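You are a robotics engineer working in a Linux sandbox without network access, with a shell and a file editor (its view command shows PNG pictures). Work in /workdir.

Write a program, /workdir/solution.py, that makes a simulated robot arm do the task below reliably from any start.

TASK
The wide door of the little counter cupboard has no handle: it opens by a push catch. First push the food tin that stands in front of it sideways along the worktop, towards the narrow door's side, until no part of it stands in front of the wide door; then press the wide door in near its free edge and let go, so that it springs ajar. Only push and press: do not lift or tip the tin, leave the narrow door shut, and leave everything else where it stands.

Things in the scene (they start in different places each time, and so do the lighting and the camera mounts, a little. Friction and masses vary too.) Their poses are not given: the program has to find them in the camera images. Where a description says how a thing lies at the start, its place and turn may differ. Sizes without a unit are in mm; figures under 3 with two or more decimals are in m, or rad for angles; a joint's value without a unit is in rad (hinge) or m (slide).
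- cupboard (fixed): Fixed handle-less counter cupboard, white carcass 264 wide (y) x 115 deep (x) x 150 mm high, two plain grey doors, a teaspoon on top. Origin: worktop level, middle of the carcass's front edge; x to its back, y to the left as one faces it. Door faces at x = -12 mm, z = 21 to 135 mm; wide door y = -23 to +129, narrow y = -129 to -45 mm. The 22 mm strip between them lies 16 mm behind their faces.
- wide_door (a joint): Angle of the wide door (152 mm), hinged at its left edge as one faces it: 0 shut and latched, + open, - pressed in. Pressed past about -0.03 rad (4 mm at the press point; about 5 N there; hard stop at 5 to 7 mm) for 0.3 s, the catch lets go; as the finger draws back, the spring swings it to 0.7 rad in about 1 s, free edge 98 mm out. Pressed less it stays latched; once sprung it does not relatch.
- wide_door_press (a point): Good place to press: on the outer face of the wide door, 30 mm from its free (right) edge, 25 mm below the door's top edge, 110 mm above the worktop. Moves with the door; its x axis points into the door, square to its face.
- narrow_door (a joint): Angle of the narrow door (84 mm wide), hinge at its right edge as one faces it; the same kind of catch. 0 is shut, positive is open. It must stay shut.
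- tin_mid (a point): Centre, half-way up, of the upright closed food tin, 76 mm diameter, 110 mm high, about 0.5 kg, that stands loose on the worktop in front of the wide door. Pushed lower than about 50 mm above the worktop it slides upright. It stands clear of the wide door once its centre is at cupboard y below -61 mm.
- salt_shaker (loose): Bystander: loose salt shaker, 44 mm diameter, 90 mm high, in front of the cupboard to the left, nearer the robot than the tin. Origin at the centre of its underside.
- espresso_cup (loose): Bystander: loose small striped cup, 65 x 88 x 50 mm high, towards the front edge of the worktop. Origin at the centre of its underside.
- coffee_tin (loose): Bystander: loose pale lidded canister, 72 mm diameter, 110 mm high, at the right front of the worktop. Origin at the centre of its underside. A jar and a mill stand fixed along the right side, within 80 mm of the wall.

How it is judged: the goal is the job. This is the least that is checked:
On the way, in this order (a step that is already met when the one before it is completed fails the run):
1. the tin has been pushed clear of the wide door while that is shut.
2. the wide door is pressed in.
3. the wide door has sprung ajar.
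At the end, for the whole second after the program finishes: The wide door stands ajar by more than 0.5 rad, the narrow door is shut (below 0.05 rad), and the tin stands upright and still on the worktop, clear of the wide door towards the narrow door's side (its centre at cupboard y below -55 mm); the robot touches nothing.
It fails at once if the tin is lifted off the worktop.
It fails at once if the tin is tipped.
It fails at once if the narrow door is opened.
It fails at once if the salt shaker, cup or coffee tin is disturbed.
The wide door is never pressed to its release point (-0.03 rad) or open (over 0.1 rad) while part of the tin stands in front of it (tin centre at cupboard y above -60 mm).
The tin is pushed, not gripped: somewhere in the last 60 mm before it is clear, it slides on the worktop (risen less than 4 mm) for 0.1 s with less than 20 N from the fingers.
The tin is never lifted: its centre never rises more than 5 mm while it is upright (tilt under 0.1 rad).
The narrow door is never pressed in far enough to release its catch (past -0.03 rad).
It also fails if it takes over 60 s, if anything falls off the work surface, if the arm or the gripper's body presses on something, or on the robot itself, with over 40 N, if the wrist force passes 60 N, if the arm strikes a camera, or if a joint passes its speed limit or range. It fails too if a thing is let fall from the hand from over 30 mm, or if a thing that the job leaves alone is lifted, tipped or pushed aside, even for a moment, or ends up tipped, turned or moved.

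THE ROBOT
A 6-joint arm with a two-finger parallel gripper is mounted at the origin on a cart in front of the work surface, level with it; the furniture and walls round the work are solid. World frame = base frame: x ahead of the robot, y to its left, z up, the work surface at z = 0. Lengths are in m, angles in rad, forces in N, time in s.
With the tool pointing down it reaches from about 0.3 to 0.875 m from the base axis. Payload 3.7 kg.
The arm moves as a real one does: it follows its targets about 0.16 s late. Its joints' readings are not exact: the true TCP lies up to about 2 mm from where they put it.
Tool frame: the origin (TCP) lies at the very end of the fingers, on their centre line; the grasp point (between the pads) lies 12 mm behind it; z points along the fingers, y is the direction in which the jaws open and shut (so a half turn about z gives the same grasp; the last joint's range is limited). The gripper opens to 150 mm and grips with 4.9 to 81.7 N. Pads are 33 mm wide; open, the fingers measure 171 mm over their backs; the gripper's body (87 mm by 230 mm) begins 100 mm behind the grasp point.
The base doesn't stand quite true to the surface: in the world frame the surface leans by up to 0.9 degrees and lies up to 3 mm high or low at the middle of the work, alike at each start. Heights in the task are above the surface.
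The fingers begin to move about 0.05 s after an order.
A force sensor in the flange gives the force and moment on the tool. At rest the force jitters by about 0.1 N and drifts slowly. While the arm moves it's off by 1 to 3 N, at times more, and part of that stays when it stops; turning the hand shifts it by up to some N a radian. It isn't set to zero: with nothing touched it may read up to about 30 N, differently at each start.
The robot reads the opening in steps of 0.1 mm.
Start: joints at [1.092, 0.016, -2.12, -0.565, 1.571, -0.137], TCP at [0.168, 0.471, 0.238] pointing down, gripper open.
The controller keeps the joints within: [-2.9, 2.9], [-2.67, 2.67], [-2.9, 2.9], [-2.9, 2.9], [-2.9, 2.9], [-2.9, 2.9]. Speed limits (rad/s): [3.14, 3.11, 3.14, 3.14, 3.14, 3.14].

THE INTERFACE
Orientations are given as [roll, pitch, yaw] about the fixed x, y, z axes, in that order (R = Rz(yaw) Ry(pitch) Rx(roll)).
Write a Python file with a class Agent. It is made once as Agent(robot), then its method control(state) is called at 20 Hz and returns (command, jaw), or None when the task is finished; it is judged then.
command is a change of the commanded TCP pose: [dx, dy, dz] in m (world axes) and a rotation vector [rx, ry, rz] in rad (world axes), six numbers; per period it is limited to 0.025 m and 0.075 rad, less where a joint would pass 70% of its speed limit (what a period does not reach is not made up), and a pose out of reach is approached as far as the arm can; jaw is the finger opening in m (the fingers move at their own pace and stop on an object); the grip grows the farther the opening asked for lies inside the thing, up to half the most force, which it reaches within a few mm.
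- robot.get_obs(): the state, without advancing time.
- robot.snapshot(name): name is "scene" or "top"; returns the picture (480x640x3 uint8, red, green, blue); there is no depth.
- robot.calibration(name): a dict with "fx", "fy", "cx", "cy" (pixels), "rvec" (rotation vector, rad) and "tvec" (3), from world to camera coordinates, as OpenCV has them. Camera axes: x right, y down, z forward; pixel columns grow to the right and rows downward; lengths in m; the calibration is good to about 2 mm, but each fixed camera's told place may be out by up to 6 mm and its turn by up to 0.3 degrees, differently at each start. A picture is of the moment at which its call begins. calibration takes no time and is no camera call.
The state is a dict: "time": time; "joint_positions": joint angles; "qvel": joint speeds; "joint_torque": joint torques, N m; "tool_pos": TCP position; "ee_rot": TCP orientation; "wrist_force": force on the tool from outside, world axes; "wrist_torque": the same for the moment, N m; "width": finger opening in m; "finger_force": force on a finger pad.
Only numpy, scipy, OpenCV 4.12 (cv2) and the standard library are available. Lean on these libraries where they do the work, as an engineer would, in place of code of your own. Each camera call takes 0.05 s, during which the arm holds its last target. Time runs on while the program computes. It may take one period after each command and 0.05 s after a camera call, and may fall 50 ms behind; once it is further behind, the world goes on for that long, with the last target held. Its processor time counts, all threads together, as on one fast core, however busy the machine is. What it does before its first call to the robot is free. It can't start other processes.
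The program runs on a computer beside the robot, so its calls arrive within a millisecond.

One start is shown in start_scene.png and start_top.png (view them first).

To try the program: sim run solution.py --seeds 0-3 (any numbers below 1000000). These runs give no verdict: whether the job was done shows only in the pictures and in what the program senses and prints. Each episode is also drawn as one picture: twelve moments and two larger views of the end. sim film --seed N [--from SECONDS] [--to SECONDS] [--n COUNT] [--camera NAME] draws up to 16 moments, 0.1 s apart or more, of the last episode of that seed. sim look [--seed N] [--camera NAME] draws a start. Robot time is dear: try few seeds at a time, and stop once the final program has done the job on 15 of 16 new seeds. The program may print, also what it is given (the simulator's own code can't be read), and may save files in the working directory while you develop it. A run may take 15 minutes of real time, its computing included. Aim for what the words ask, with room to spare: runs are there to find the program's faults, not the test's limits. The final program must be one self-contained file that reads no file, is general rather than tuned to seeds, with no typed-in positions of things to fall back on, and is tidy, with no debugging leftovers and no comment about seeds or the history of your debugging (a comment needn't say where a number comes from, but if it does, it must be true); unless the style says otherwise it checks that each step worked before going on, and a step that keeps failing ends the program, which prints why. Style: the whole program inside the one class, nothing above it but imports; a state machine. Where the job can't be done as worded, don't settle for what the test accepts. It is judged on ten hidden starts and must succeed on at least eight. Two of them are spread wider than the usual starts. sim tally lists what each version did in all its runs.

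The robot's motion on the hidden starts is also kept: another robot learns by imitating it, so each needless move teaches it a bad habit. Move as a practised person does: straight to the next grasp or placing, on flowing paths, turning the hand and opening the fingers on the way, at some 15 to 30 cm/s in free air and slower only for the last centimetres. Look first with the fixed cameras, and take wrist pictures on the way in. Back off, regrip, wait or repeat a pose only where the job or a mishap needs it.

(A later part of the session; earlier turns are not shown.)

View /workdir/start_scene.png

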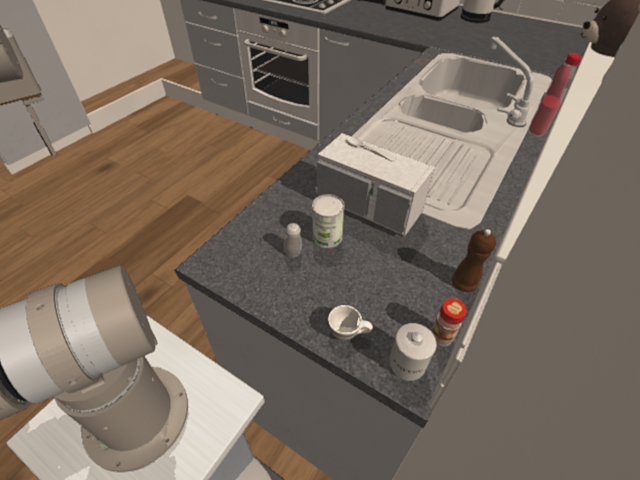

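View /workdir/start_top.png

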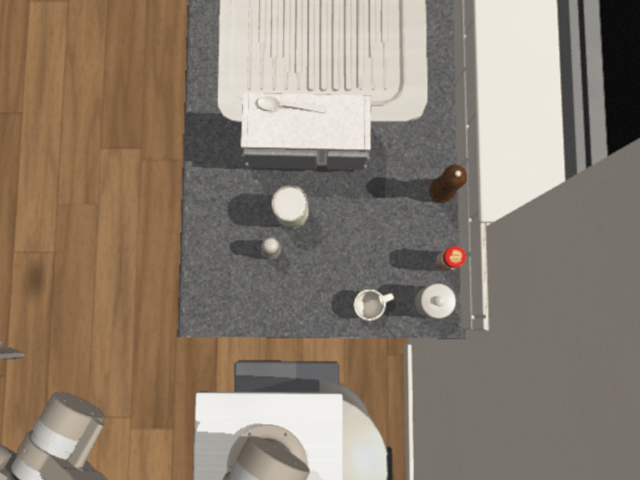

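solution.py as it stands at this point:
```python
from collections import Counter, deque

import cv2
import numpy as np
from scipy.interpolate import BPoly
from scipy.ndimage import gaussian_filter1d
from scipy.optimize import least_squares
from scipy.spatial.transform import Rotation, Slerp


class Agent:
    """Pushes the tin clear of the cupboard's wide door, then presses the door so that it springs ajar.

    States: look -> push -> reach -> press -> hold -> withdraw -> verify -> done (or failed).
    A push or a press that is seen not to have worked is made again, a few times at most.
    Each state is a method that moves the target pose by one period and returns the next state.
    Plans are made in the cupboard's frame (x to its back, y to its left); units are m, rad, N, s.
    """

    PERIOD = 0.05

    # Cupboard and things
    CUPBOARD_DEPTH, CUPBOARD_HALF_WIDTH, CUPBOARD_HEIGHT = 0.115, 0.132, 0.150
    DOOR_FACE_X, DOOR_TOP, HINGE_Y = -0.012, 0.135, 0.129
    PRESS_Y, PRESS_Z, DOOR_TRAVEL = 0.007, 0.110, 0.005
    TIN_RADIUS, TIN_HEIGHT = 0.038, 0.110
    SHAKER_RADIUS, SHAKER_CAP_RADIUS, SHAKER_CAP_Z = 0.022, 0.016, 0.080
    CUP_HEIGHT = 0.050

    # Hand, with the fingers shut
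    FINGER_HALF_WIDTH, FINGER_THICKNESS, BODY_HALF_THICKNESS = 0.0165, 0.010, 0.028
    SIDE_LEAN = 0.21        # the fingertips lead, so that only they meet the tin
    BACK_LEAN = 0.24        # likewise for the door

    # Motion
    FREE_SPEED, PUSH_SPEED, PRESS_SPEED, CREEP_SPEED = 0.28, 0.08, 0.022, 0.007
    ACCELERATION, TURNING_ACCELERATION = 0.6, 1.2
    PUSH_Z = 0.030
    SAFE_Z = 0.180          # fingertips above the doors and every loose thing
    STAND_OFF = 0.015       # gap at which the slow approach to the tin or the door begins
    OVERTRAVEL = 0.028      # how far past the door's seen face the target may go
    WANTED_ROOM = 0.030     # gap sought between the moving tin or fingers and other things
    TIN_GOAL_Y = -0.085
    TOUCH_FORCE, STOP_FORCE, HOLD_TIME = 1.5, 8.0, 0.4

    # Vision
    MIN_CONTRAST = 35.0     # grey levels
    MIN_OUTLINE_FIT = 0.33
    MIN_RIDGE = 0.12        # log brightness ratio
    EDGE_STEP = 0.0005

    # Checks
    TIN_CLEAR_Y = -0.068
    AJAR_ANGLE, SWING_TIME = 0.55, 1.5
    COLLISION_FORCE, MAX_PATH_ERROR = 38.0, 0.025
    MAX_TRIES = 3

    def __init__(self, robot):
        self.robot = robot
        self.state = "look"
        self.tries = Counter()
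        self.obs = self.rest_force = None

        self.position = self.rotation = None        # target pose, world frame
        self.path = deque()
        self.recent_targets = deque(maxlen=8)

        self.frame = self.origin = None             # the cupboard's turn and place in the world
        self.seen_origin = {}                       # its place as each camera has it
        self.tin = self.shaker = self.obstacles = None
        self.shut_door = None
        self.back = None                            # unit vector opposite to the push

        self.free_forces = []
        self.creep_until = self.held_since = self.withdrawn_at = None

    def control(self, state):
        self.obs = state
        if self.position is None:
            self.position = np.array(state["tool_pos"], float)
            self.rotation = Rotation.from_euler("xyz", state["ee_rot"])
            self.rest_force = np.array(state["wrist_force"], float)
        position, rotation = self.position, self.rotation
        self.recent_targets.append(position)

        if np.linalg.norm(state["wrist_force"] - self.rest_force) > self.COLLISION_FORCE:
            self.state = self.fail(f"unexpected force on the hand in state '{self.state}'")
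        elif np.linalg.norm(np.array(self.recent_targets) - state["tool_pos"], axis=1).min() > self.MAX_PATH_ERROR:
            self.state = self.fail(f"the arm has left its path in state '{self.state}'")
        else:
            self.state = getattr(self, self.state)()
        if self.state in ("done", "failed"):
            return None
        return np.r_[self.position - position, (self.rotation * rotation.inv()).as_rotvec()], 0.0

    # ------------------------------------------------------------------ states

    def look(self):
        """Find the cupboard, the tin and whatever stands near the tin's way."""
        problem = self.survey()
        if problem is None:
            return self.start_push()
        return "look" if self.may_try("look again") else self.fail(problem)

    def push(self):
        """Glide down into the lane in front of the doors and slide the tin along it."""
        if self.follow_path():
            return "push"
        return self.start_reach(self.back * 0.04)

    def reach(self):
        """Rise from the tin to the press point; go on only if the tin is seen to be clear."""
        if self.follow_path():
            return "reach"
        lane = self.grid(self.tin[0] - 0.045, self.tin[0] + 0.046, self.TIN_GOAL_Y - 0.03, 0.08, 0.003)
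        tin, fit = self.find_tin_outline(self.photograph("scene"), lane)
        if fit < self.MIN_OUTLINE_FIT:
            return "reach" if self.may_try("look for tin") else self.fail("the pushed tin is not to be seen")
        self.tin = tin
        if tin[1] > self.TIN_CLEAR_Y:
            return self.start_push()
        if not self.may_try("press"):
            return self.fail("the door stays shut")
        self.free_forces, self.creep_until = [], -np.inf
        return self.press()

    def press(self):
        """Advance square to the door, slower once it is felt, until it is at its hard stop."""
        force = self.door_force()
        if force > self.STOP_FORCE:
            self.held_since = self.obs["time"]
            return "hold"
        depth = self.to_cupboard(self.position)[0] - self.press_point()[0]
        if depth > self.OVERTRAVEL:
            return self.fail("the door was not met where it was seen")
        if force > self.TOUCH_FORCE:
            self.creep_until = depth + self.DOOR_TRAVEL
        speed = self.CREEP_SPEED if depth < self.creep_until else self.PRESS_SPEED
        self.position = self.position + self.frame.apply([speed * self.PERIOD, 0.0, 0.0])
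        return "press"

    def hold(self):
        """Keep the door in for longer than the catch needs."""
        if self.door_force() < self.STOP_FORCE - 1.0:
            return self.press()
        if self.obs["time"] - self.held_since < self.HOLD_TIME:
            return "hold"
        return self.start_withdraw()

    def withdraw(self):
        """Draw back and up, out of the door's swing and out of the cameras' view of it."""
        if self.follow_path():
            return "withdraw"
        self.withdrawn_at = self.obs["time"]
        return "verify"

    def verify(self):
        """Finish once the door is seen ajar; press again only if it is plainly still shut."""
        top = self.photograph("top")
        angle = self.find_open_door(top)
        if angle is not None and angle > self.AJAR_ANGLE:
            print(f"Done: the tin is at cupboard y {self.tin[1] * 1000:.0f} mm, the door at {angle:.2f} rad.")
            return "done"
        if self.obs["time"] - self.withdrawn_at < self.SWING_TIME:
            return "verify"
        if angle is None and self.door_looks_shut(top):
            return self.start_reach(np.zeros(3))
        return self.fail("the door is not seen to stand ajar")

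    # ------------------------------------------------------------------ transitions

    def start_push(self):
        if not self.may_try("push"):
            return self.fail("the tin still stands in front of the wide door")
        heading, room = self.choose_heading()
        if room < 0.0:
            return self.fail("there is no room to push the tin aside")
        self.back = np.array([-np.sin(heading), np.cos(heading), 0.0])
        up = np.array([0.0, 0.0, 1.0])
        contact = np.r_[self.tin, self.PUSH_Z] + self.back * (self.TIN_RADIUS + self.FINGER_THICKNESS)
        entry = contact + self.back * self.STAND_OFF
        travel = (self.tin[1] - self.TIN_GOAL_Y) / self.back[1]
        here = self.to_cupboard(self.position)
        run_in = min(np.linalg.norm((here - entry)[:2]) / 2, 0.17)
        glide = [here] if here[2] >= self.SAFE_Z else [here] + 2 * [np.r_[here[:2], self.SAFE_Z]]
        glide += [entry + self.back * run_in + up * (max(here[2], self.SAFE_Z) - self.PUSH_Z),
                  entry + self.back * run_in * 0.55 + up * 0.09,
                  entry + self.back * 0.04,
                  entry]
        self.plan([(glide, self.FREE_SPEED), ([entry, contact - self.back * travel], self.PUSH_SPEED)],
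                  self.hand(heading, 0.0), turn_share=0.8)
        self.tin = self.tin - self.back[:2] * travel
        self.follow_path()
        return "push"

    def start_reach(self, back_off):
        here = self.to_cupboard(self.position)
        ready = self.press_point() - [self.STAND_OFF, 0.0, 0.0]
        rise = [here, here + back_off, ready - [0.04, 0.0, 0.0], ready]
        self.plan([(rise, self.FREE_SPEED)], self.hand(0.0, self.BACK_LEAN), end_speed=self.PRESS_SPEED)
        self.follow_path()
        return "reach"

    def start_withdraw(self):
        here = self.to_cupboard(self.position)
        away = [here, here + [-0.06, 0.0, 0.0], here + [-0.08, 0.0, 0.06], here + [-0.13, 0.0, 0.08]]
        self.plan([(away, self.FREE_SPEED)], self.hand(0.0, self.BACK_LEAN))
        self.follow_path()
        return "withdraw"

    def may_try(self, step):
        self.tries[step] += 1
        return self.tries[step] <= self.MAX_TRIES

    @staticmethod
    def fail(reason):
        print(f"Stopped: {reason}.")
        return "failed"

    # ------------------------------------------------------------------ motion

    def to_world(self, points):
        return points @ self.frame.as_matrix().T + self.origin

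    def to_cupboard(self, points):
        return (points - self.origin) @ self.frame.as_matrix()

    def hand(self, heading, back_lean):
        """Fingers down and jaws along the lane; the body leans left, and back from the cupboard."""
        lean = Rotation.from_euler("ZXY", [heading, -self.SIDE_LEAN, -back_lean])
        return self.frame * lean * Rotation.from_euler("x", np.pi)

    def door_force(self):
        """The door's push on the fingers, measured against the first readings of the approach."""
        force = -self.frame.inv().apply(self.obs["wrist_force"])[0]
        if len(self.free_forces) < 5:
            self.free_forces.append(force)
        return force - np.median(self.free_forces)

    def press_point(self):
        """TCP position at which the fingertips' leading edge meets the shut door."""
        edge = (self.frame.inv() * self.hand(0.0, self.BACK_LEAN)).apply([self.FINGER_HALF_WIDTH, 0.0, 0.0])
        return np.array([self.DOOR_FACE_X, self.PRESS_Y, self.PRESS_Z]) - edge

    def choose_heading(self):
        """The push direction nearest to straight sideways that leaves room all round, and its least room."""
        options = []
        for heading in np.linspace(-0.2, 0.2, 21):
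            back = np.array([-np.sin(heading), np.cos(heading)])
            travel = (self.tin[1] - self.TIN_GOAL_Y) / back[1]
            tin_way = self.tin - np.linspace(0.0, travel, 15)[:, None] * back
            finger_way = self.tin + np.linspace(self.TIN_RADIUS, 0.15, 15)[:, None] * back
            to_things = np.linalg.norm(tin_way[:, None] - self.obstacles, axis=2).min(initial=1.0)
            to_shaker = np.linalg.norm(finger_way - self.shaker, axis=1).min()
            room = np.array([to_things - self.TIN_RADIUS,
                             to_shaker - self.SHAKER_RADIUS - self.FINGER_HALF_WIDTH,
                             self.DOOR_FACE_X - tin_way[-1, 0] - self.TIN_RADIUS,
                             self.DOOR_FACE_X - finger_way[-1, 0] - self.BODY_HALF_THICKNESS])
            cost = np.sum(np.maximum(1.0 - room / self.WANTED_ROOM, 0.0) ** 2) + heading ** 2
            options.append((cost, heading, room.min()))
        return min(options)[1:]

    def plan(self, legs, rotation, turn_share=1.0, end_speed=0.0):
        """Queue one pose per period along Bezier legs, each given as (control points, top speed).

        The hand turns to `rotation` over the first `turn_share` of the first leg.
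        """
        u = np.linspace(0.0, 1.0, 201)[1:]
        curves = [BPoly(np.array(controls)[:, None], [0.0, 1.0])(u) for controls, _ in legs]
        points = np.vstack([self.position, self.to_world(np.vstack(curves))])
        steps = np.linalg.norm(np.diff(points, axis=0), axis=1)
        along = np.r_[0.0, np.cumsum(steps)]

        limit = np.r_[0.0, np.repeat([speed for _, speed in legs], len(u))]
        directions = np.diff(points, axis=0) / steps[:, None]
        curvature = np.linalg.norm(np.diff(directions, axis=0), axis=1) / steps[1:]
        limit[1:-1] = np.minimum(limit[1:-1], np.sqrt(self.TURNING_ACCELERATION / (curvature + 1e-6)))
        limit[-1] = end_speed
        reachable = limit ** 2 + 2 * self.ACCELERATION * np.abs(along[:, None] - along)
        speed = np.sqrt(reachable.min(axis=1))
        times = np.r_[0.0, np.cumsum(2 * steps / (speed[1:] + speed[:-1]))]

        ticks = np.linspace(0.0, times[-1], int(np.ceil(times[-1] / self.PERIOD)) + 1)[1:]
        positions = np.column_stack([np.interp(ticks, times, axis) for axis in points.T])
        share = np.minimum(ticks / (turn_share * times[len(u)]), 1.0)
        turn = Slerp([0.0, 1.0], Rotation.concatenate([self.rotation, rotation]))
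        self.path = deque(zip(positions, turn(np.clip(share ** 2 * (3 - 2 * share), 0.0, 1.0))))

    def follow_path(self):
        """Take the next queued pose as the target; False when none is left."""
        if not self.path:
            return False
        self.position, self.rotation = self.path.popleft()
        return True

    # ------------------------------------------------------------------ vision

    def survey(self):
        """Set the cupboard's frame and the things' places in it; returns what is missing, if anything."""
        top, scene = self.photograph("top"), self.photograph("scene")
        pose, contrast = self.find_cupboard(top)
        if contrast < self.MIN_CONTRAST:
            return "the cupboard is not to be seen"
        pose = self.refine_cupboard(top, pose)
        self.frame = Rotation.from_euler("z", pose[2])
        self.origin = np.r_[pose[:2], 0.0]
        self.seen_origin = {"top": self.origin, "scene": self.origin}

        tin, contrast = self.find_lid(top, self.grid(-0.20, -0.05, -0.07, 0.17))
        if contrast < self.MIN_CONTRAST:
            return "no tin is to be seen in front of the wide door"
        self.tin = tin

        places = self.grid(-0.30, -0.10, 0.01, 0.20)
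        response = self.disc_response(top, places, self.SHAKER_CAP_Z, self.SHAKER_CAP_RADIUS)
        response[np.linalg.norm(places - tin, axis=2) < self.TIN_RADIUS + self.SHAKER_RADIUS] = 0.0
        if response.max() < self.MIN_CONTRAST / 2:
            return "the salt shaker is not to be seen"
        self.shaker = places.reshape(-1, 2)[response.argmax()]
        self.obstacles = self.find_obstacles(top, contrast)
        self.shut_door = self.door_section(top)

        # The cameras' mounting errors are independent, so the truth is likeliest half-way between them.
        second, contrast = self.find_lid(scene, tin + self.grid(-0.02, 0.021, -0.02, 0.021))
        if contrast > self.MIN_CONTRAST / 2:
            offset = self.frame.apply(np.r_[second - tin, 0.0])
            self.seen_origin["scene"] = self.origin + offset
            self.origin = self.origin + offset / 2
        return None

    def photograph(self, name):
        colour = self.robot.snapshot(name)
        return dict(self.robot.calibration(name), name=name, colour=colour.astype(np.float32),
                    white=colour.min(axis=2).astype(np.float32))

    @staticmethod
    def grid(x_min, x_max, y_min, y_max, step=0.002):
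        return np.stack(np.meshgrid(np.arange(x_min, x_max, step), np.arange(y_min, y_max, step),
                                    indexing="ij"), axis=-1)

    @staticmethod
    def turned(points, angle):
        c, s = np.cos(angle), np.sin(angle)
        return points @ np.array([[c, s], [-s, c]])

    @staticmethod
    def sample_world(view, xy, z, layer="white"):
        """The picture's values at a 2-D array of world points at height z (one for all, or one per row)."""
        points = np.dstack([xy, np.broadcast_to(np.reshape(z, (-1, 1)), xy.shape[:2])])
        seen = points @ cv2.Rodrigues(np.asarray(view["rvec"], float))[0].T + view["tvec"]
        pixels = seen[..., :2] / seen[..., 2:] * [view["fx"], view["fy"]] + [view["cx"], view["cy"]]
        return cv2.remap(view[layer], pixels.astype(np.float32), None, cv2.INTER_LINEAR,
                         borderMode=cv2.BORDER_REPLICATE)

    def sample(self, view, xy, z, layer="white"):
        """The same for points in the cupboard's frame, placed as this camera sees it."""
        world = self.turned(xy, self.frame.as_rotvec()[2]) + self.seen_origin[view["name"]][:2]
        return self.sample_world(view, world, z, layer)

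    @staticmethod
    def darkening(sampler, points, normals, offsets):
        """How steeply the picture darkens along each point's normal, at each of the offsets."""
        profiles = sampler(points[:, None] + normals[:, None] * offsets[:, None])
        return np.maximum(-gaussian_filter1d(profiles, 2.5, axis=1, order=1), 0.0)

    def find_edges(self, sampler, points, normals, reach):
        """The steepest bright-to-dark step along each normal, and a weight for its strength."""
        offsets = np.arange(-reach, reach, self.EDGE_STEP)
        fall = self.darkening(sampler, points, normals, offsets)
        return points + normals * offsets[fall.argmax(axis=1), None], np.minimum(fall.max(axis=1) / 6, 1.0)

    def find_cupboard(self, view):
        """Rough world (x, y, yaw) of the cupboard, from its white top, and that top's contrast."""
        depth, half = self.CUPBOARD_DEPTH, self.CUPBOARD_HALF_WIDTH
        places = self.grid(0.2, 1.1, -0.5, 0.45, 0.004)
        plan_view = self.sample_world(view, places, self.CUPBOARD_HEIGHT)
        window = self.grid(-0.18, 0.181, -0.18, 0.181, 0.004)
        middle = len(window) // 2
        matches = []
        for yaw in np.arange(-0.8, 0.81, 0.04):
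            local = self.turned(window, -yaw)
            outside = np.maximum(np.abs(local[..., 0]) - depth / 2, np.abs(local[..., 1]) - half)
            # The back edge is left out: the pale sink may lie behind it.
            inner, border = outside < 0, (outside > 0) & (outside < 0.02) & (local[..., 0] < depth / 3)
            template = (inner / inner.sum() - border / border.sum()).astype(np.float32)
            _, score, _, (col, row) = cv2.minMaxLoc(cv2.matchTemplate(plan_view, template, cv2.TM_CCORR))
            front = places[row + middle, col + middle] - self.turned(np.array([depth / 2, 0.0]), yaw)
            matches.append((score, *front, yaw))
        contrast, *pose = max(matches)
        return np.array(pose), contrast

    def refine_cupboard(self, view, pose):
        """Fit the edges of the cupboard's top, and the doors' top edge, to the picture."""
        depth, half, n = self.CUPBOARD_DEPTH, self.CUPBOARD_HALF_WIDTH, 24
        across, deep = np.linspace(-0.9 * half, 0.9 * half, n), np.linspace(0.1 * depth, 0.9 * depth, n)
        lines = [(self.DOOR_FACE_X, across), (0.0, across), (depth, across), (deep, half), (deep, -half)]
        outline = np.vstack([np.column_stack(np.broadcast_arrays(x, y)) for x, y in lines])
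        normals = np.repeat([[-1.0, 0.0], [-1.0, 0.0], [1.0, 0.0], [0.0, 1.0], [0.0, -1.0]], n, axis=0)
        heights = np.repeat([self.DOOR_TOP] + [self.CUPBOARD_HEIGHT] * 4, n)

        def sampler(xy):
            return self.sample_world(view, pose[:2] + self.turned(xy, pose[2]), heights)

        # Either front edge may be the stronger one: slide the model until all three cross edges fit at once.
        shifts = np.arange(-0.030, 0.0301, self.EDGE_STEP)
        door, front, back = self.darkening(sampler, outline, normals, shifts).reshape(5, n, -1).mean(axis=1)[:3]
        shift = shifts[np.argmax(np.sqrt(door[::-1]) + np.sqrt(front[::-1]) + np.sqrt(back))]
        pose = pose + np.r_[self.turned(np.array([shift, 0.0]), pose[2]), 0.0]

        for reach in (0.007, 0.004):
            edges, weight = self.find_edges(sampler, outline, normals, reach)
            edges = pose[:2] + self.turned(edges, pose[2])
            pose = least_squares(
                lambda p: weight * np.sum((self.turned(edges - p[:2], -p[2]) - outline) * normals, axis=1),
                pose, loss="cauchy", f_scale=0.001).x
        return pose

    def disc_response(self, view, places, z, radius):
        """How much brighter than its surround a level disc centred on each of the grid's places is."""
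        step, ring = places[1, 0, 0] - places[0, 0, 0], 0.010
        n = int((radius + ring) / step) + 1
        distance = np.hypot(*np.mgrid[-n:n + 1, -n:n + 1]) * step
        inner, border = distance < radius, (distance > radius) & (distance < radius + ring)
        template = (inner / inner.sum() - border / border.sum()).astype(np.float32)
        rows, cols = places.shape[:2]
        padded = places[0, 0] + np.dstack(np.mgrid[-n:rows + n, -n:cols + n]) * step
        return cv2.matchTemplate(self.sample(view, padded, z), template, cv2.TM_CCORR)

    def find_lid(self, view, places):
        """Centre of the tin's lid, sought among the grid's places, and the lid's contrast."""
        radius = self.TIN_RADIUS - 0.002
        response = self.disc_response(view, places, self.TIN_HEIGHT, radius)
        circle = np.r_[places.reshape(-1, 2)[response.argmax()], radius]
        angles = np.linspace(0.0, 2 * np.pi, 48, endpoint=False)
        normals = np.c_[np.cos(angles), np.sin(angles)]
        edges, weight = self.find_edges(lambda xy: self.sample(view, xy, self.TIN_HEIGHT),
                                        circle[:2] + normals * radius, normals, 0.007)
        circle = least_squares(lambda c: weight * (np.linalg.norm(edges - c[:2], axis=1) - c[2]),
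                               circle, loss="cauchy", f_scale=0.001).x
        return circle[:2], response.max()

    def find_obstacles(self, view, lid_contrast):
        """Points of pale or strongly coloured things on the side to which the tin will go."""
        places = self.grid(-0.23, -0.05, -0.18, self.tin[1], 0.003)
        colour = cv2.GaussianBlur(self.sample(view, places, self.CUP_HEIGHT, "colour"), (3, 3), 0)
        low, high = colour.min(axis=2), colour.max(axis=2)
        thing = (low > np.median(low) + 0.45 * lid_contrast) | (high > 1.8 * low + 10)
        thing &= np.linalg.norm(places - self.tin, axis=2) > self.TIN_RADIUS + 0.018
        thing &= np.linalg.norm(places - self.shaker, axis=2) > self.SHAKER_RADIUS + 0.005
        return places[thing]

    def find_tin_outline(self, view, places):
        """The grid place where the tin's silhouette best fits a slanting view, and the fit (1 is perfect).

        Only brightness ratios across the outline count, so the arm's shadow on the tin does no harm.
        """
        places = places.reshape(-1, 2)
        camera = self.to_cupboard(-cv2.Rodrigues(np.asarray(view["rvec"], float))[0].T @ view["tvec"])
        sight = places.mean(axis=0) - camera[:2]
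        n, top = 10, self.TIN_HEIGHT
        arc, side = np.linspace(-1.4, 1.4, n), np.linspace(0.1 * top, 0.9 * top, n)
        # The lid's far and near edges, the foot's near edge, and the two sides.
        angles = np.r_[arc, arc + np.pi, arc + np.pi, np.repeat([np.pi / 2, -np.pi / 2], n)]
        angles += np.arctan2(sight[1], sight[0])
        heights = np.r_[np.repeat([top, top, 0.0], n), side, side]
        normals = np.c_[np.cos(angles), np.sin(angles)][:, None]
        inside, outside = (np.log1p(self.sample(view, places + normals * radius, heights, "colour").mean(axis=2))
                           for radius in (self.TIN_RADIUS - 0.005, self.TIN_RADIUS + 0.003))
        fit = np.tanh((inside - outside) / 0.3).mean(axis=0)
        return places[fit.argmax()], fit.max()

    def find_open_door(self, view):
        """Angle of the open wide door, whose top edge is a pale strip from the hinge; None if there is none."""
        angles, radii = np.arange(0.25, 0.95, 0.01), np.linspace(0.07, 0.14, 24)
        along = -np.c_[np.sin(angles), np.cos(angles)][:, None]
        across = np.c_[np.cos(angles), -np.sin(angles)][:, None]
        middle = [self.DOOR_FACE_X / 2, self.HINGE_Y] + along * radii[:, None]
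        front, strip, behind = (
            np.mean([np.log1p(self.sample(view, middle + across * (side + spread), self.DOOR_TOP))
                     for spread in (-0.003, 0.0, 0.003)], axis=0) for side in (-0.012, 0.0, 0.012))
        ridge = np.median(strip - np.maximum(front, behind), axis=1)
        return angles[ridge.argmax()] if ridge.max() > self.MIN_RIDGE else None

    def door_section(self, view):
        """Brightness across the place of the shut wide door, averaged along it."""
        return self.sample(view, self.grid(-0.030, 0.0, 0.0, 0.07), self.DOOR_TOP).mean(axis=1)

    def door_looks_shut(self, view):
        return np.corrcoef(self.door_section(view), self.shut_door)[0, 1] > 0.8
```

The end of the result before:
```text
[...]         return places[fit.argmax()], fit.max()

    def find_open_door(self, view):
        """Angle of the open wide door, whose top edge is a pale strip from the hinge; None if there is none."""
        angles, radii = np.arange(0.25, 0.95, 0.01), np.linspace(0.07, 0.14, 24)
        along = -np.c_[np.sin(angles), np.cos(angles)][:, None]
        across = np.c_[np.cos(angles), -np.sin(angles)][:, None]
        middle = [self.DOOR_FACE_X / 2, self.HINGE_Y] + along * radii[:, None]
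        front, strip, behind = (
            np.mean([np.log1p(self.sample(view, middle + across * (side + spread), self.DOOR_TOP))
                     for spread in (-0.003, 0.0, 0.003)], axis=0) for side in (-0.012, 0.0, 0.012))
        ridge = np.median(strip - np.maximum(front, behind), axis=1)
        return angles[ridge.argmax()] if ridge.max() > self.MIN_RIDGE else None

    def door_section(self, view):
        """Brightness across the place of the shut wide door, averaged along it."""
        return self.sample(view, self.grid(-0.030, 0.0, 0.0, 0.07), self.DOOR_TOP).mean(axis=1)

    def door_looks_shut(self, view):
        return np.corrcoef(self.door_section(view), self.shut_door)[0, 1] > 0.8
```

```bash
cd /workdir; mkdir -p dev/looks; time (for s in $(seq 1000 1119); do f=$(sim look --seed $s --camera top | awk '{print $2}'); mv $f dev/looks/$s.png; done); cat > dev/off3.py <<'E'
import sys,pickle,glob,numpy as np,cv2
sys.path.insert(0,'/workdir')
from solution import Agent
np.set_printoptions(precision=3,suppress=True,linewidth=200)
cal=pickle.load(open('dev/data/s05.pkl','rb'))
class Rb:
    def __init__(s,im):s.im=im
    def snapshot(s,n):return s.im if n=='top' else s.im*0
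    def calibration(s,n):return cal[n][1]
rows=[];ims=[]
for f in sorted(glob.glob('dev/looks/*.png')):
    a=Agent(Rb(cv2.imread(f)[...,::-1].copy()));pr=a.survey()
    if pr:print(f,pr);continue
    v=a.photograph('top');c=a.find_lid(v,a.grid(-.2,-.05,-.07,.17))[1];h,room=a.choose_heading()
    rows.append([*a.origin[:2],a.frame.as_rotvec()[2],*a.tin,*a.shaker,c,a.find_cupboard(v)[1],h,room])
    G=a.grid(-.26,.14,-.2,.18,.002);im=a.sample(v,G,.13,'colour')[::-1,::-1,::-1].astype('u1').copy()
    px=lambda p:(int((G[0,-1,1]-p[1])*500),int((G[-1,0,0]-p[0])*500))
    cv2.rectangle(im,px((0,.132)),px((.115,-.132)),(0,0,255),1)
    for p in a.obstacles:cv2.circle(im,px(p),0,(255,0,255),-1)
    cv2.circle(im,px(a.tin),19,(0,255,0),1);cv2.circle(im,px(a.shaker),11,(255,255,0),1);cv2.putText(im,f[-8:-4],(2,195),0,.4,(0,255,255));ims.append(im)
r=np.array(rows);print(len(r),'x y yaw tin shaker lid cupb heading room');print(r.min(0));print(r.max(0))
while len(ims)%12:ims.append(ims[0]*0)
cv2.imwrite('dev/p.png',np.vstack([np.hstack(ims[i:i+12]) for i in range(0,len(ims),12)]))
E
python3 dev/off3.py
```

View /workdir/dev/p.png

```text
120 x y yaw tin shaker lid cupb heading room
[ 0.513 -0.206 -0.325 -0.127 -0.006 -0.206  0.056 43.865 84.903 -0.02   0.016]
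[  0.668   0.064   0.294  -0.09    0.057  -0.182   0.082 123.987 142.544   0.2     0.057]

real	4m2.079s
user	0m3.927s
sys	0m1.080s
```

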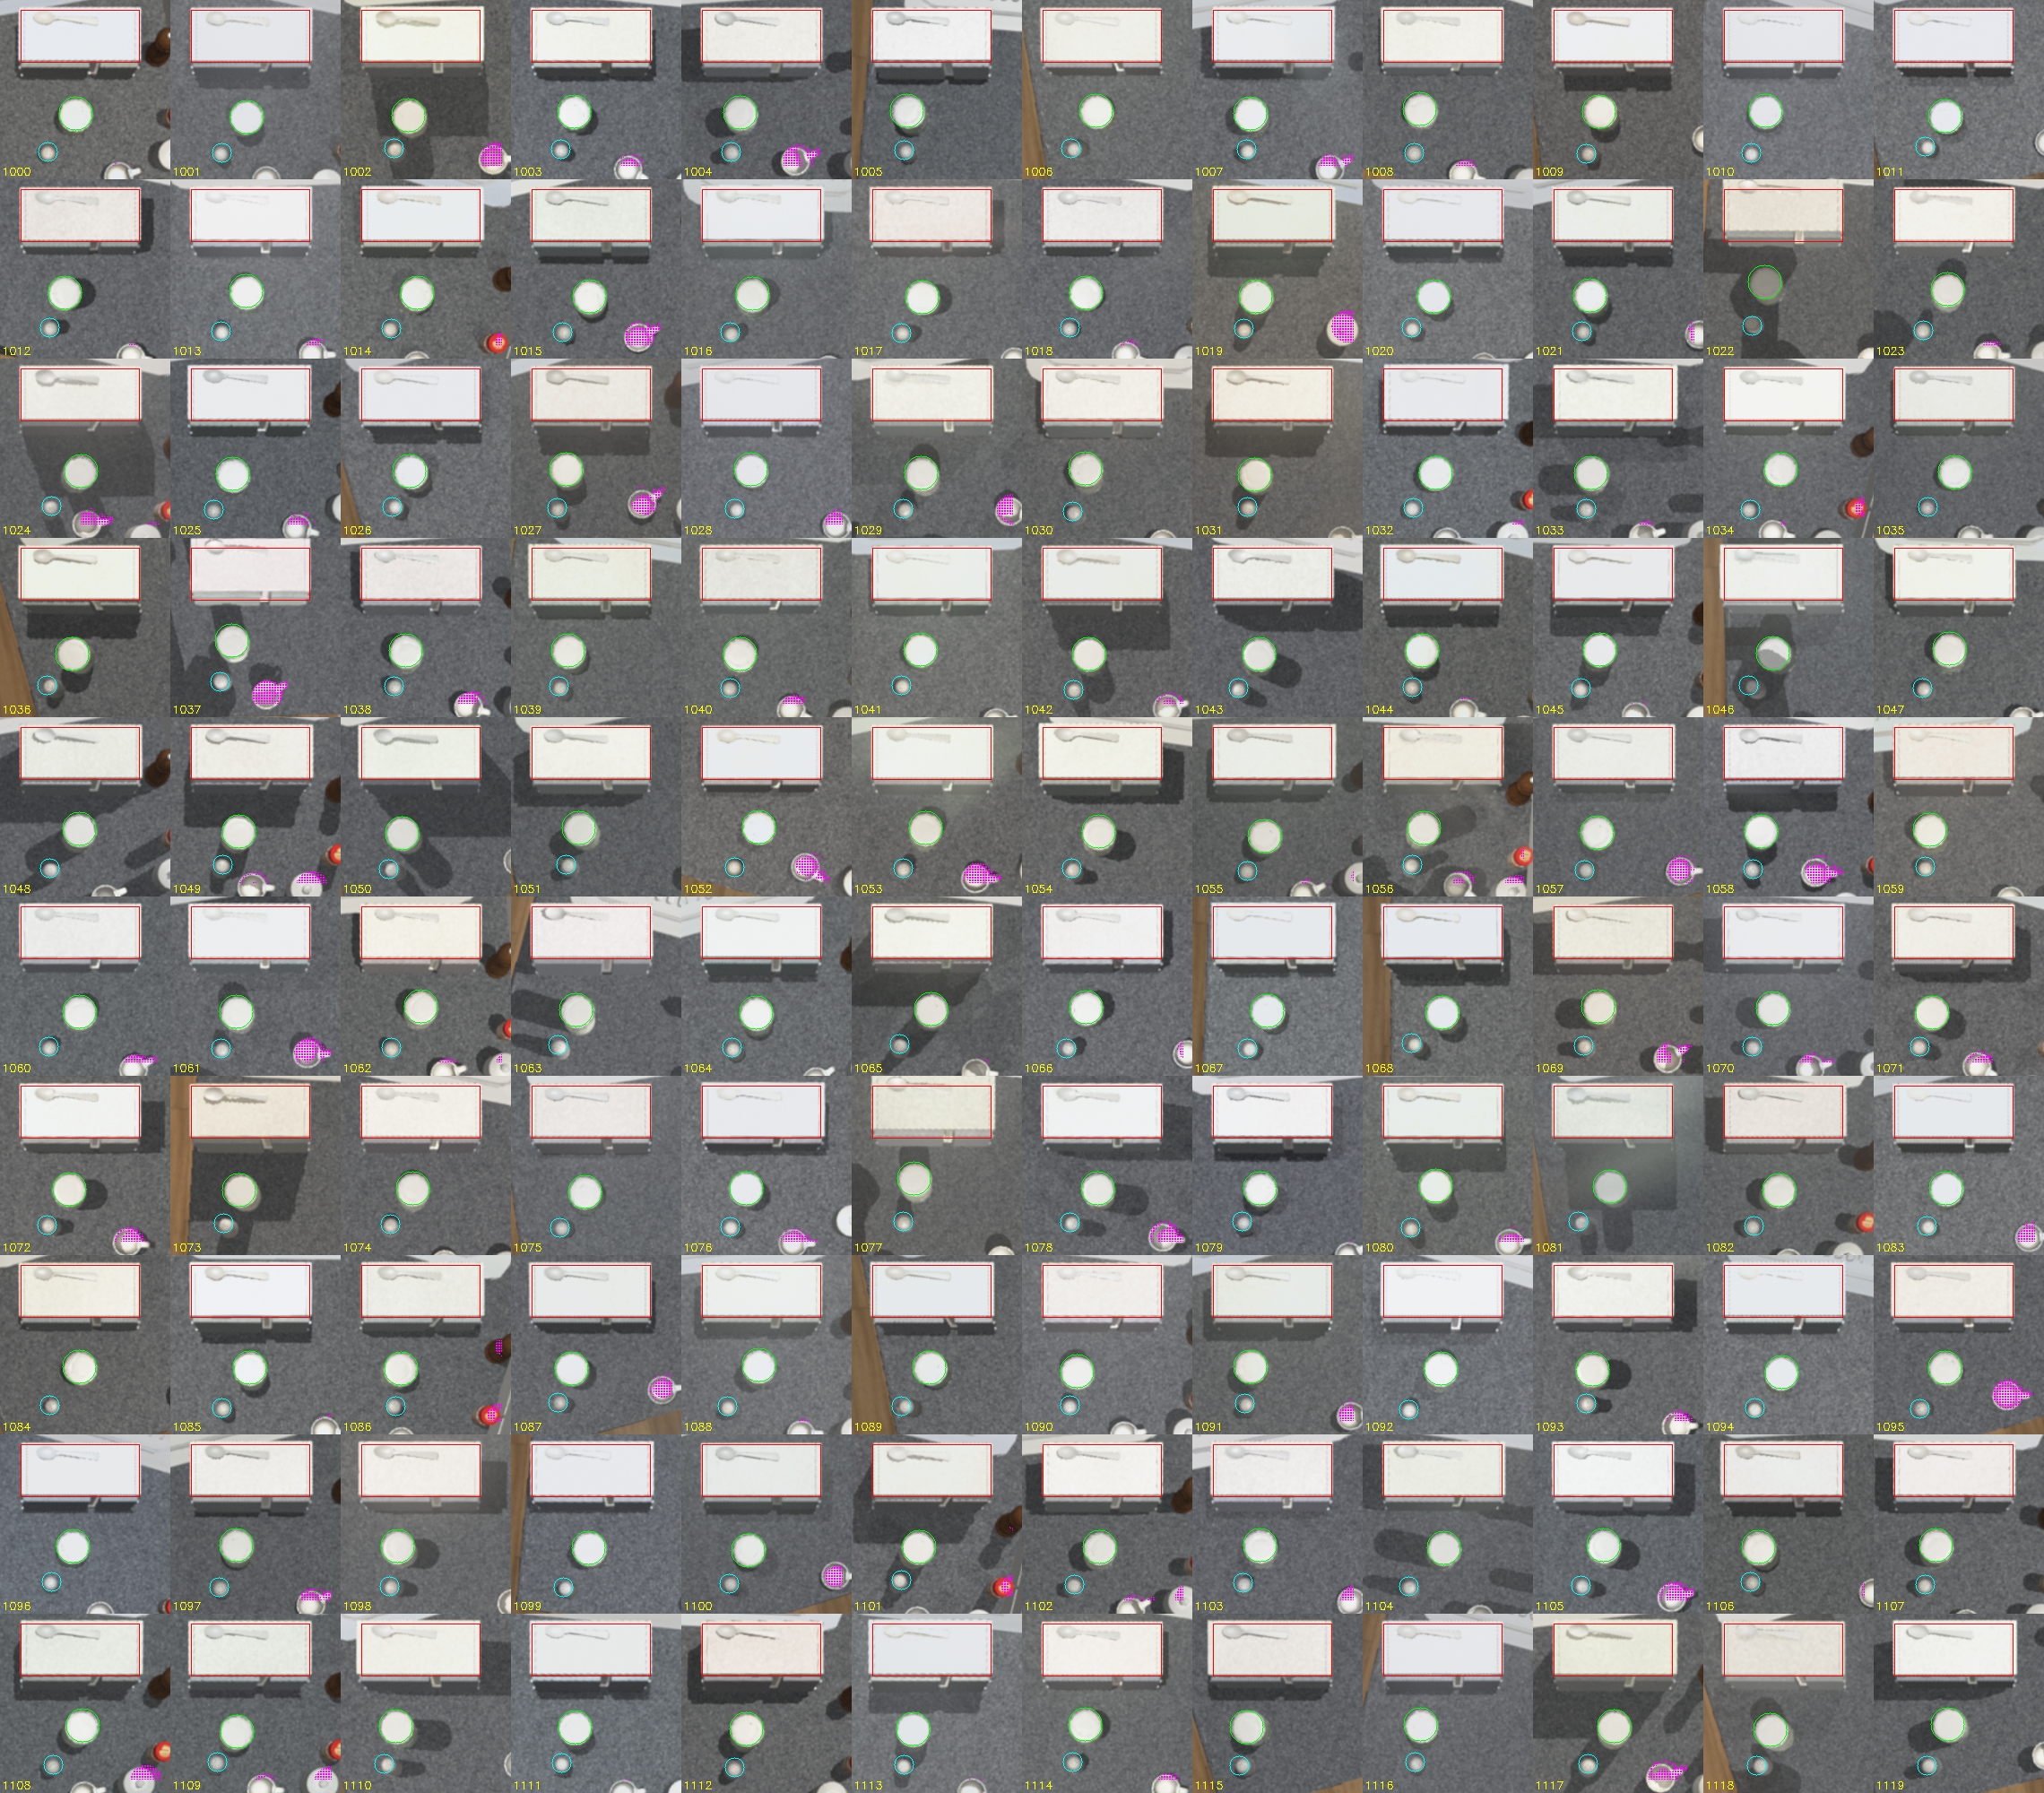

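```bash
cd /workdir; python3 - <<'E'
s=open('solution.py').read()
def R(a,b):
    global s
    assert a in s,a
    s=s.replace(a,b)
def rep(a,b,new):
    global s
    i=s.index(a);j=s.index(b,i);s=s[:i]+new+s[j:]
R("DOOR_FACE_X, DOOR_TOP, HINGE_Y = -0.012, 0.135, 0.129","DOOR_FACE_X, DOOR_FOOT, DOOR_TOP, HINGE_Y = -0.012, 0.021, 0.135, 0.129")
R("    MIN_CONTRAST = 35.0     # grey levels\n","    MIN_CUPBOARD_CONTRAST, MIN_LID_CONTRAST, MIN_SHAKER_CONTRAST = 35.0, 20.0, 8.0     # grey levels\n")
rep('        """Fit the edges of the cupboard','        for reach in','''        """Fit the edges of the cupboard's top and of its doors to the picture."""
        depth, half, top, n = self.CUPBOARD_DEPTH, self.CUPBOARD_HALF_WIDTH, self.CUPBOARD_HEIGHT, 24
        across, deep = np.linspace(-0.9 * half, 0.9 * half, n), np.linspace(0.1 * depth, 0.9 * depth, n)
        lines = [(self.DOOR_FACE_X, across, self.DOOR_FOOT), (self.DOOR_FACE_X, across, self.DOOR_TOP),
                 (0.0, across, top), (depth, across, top), (deep, half, top), (deep, -half, top)]
        model = np.vstack([np.column_stack(np.broadcast_arrays(*line)) for line in lines])
        outline, heights = model[:, :2], model[:, 2]
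        normals = np.repeat(3 * [[-1.0, 0.0]] + [[1.0, 0.0], [0.0, 1.0], [0.0, -1.0]], n, axis=0)

        def sampler(xy):
            return self.sample_world(view, pose[:2] + self.turned(xy, pose[2]), heights)

        # Which of the front edges is strongest depends on the light: slide the model until all fit at once.
        shifts = np.arange(-0.050, 0.0501, self.EDGE_STEP)
        strength = np.sqrt(self.darkening(sampler, outline, normals, shifts).reshape(len(lines), n, -1).mean(axis=1))
        shift = shifts[np.argmax(strength[:3, ::-1].sum(axis=0) + strength[3])]
        pose = pose + np.r_[self.turned(np.array([shift, 0.0]), pose[2]), 0.0]

''')
rep('        pose, contrast = self.find_cupboard(top)','    def photograph','''        pose, cupboard_contrast = self.find_cupboard(top)
        if cupboard_contrast < self.MIN_CUPBOARD_CONTRAST:
            return "the cupboard is not to be seen"
        pose = self.refine_cupboard(top, pose)
        self.frame = Rotation.from_euler("z", pose[2])
        self.origin = np.r_[pose[:2], 0.0]
        self.seen_origin = {"top": self.origin, "scene": self.origin}
        self.shut_door = self.door_section(top)

        self.tin, contrast = self.find_lid(top, self.grid(-0.18, -0.05, -0.06, 0.15))
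        if contrast < self.MIN_LID_CONTRAST:
            return "no tin is to be seen in front of the wide door"

        places = self.grid(self.tin[0] - 0.15, self.tin[0] - 0.04, 0.01, 0.18)
        response = self.disc_response(top, places, self.SHAKER_CAP_Z, self.SHAKER_CAP_RADIUS)
        response[np.linalg.norm(places - self.tin, axis=2) < self.TIN_RADIUS + self.SHAKER_RADIUS] = 0.0
        if response.max() < self.MIN_SHAKER_CONTRAST:
            return "the salt shaker is not to be seen"
        self.shaker = places.reshape(-1, 2)[response.argmax()]
        self.obstacles = self.find_obstacles(top, cupboard_contrast)

        # The cameras' mounting errors are independent, so the truth is likeliest half-way between them.
        rough, fit = self.find_tin_outline(scene, self.tin + self.grid(-0.02, 0.021, -0.02, 0.021))
        if fit > self.MIN_OUTLINE_FIT:
            second, _ = self.find_lid(scene, rough + self.grid(-0.004, 0.005, -0.004, 0.005))
            offset = self.frame.apply(np.r_[second - self.tin, 0.0])
            self.seen_origin["scene"] = self.origin + offset
            self.origin = self.origin + offset / 2
        return None

''')
R("def find_obstacles(self, view, lid_contrast):","def find_obstacles(self, view, white_contrast):")
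R("np.median(low) + 0.45 * lid_contrast","np.percentile(low, 70) + 0.4 * white_contrast")
R("out of the cameras' view of it","out of the top camera's view of it")
open('solution.py','w').write(s)
E
awk 'length>120' solution.py; python3 dev/off3.py; cp dev/p.png dev/p3.png; python3 dev/off.py | cut -c1-170
```

View /workdir/dev/p3.png

```text
120 x y yaw tin shaker lid cupb heading room
[ 0.515 -0.206 -0.325 -0.127 -0.006 -0.209  0.056 43.922 84.903  0.     0.016]
[  0.668   0.064   0.294  -0.106   0.057  -0.184   0.082 124.116 142.544   0.2     0.058]
0 push 0.08 [ 0.57  -0.128  0.   ] [-0.109  0.048] [-0.199  0.076] end [-0.101 -0.085] 378 [0.06  0.029] off [-0.005 -0.001] T 4.6 sh 0.088 rot 0.051
1 push 0.07 [ 0.606 -0.06   0.   ] [-0.118  0.022] [-0.188  0.058] end [-0.118 -0.085] 0 [0.    0.032] off [ 0.005 -0.009] T 4.1 sh 0.07 rot 0.035
2 push 0.07 [ 0.579 -0.078  0.   ] [-0.112  0.038] [-0.202  0.07 ] end [-0.112 -0.085] 84 [0.    0.052] off [-0.011  0.002] T 4.3 sh 0.09 rot 0.053
3 push 0.07 [ 0.57  -0.075  0.   ] [-0.12   0.022] [-0.19  0.06] end [-0.12  -0.085] 58 [0.    0.032] off [-0.004  0.003] T 4.1 sh 0.07 rot 0.044
4 push 0.06 [ 0.587 -0.013  0.   ] [-0.111  0.018] [-0.187  0.066] end [-0.111 -0.085] 0 [0.    0.038] off [-0. -0.] T 4.0 sh 0.076 rot 0.055
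5 push 0.07 [ 0.594 -0.107  0.   ] [-0.121  0.018] [-0.201  0.07 ] end [-0.121 -0.085] 167 [0.    0.042] off [ 0.    -0.001] T 4.1 sh 0.08 rot 0.048
6 push 0.07 [ 0.622 -0.161  0.   ] [-0.106  0.033] [-0.194  0.066] end [-0.106 -0.085] 4 [0.   0.05] off [0.002 0.005] T 4.6 sh 0.088 rot 0.042
7 push 0.07 [ 0.604 -0.02   0.   ] [-0.117  0.047] [-0.193  0.062] end [-0.117 -0.085] 0 [0.    0.041] off [-0.007 -0.003] T 4.3 sh 0.076 rot 0.053
8 push 0.06 [ 0.581 -0.085  0.   ] [-0.11   0.018] [-0.202  0.064] end [-0.11  -0.085] 82 [0.    0.054] off [0.005 0.002] T 4.1 sh 0.092 rot 0.038
9 push 0.06 [ 0.61  -0.056  0.   ] [-0.109  0.05 ] [-0.203  0.066] end [-0.109 -0.085] 0 [0.    0.058] off [-0.011  0.001] T 4.4 sh 0.094 rot 0.04
10 push 0.06 [ 0.636 -0.108  0.   ] [-0.113  0.004] [-0.195  0.07 ] end [-0.113 -0.085] 15 [0.    0.044] off [0.002 0.002] T 4.1 sh 0.082 rot 0.047
11 push 0.06 [ 0.569 -0.127  0.   ] [-0.121  0.049] [-0.185  0.07 ] end [-0.126 -0.085] 138 [-0.04   0.029] off [ 0.    -0.001] T 4.6 sh 0.065 rot 0.054
12 push 0.07 [ 0.6   -0.058  0.   ] [-0.117  0.009] [-0.187  0.072] end [-0.117 -0.085] 0 [0.    0.032] off [-0.002 -0.008] T 4.0 sh 0.07 rot 0.051
13 push 0.07 [0.604 0.031 0.   ] [-0.12   0.053] [-0.192  0.08 ] end [-0.12  -0.085] 0 [0.    0.034] off [-0.008 -0.002] T 4.2 sh 0.072 rot 0.055
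14 push 0.06 [ 0.591 -0.069  0.   ] [-0.11   0.028] [-0.2    0.068] end [-0.11  -0.085] 0 [0.    0.052] off [-0.001 -0.003] T 4.1 sh 0.09 rot 0.037
15 push 0.06 [ 0.572 -0.013  0.   ] [-0.114  0.003] [-0.196  0.078] end [-0.114 -0.085] 0 [0.    0.044] off [-0.001 -0.008] T 3.8 sh 0.082 rot 0.056
16 push 0.06 [ 0.554 -0.105  0.   ] [-0.111 -0.004] [-0.197  0.074] end [-0.111 -0.085] 186 [0.    0.045] off [0.001 0.005] T 3.9 sh 0.086 rot 0.046
17 push 0.06 [ 0.571 -0.168  0.   ] [-0.121  0.018] [-0.189  0.062] end [-0.121 -0.085] 18 [0.   0.03] off [0.008 0.   ] T 4.3 sh 0.068 rot 0.044
18 push 0.06 [ 0.605 -0.024  0.   ] [-0.106  0.027] [-0.194  0.066] end [-0.106 -0.085] 73 [0.   0.05] off [-0.001 -0.008] T 4.1 sh 0.088 rot 0.054
19 push 0.06 [ 0.593 -0.122  0.   ] [-0.118  0.038] [-0.194  0.07 ] end [-0.118 -0.085] 171 [0.    0.038] off [-0.012 -0.008] T 4.4 sh 0.076 rot 0.051
20 push 0.06 [ 0.579 -0.151  0.   ] [-0.115  0.002] [-0.197  0.06 ] end [-0.115 -0.085] 125 [0.    0.044] off [0.001 0.004] T 4.1 sh 0.082 rot 0.04
21 push 0.06 [ 0.616 -0.124  0.   ] [-0.113  0.056] [-0.187  0.074] end [-0.113 -0.085] 189 [0.    0.038] off [ 0.001 -0.003] T 4.7 sh 0.074 rot 0.05
22 push 0.06 [ 0.565 -0.063  0.   ] [-0.115  0.054] [-0.205  0.068] end [-0.115 -0.085] 141 [0.    0.055] off [-0.009 -0.   ] T 4.4 sh 0.09 rot 0.044
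23 push 0.06 [ 0.54  -0.148  0.   ] [-0.111  0.043] [-0.193  0.066] end [-0.101 -0.085] 272 [0.08  0.029] off [-0.004  0.004] T 4.4 sh 0.08 rot 0.049
```

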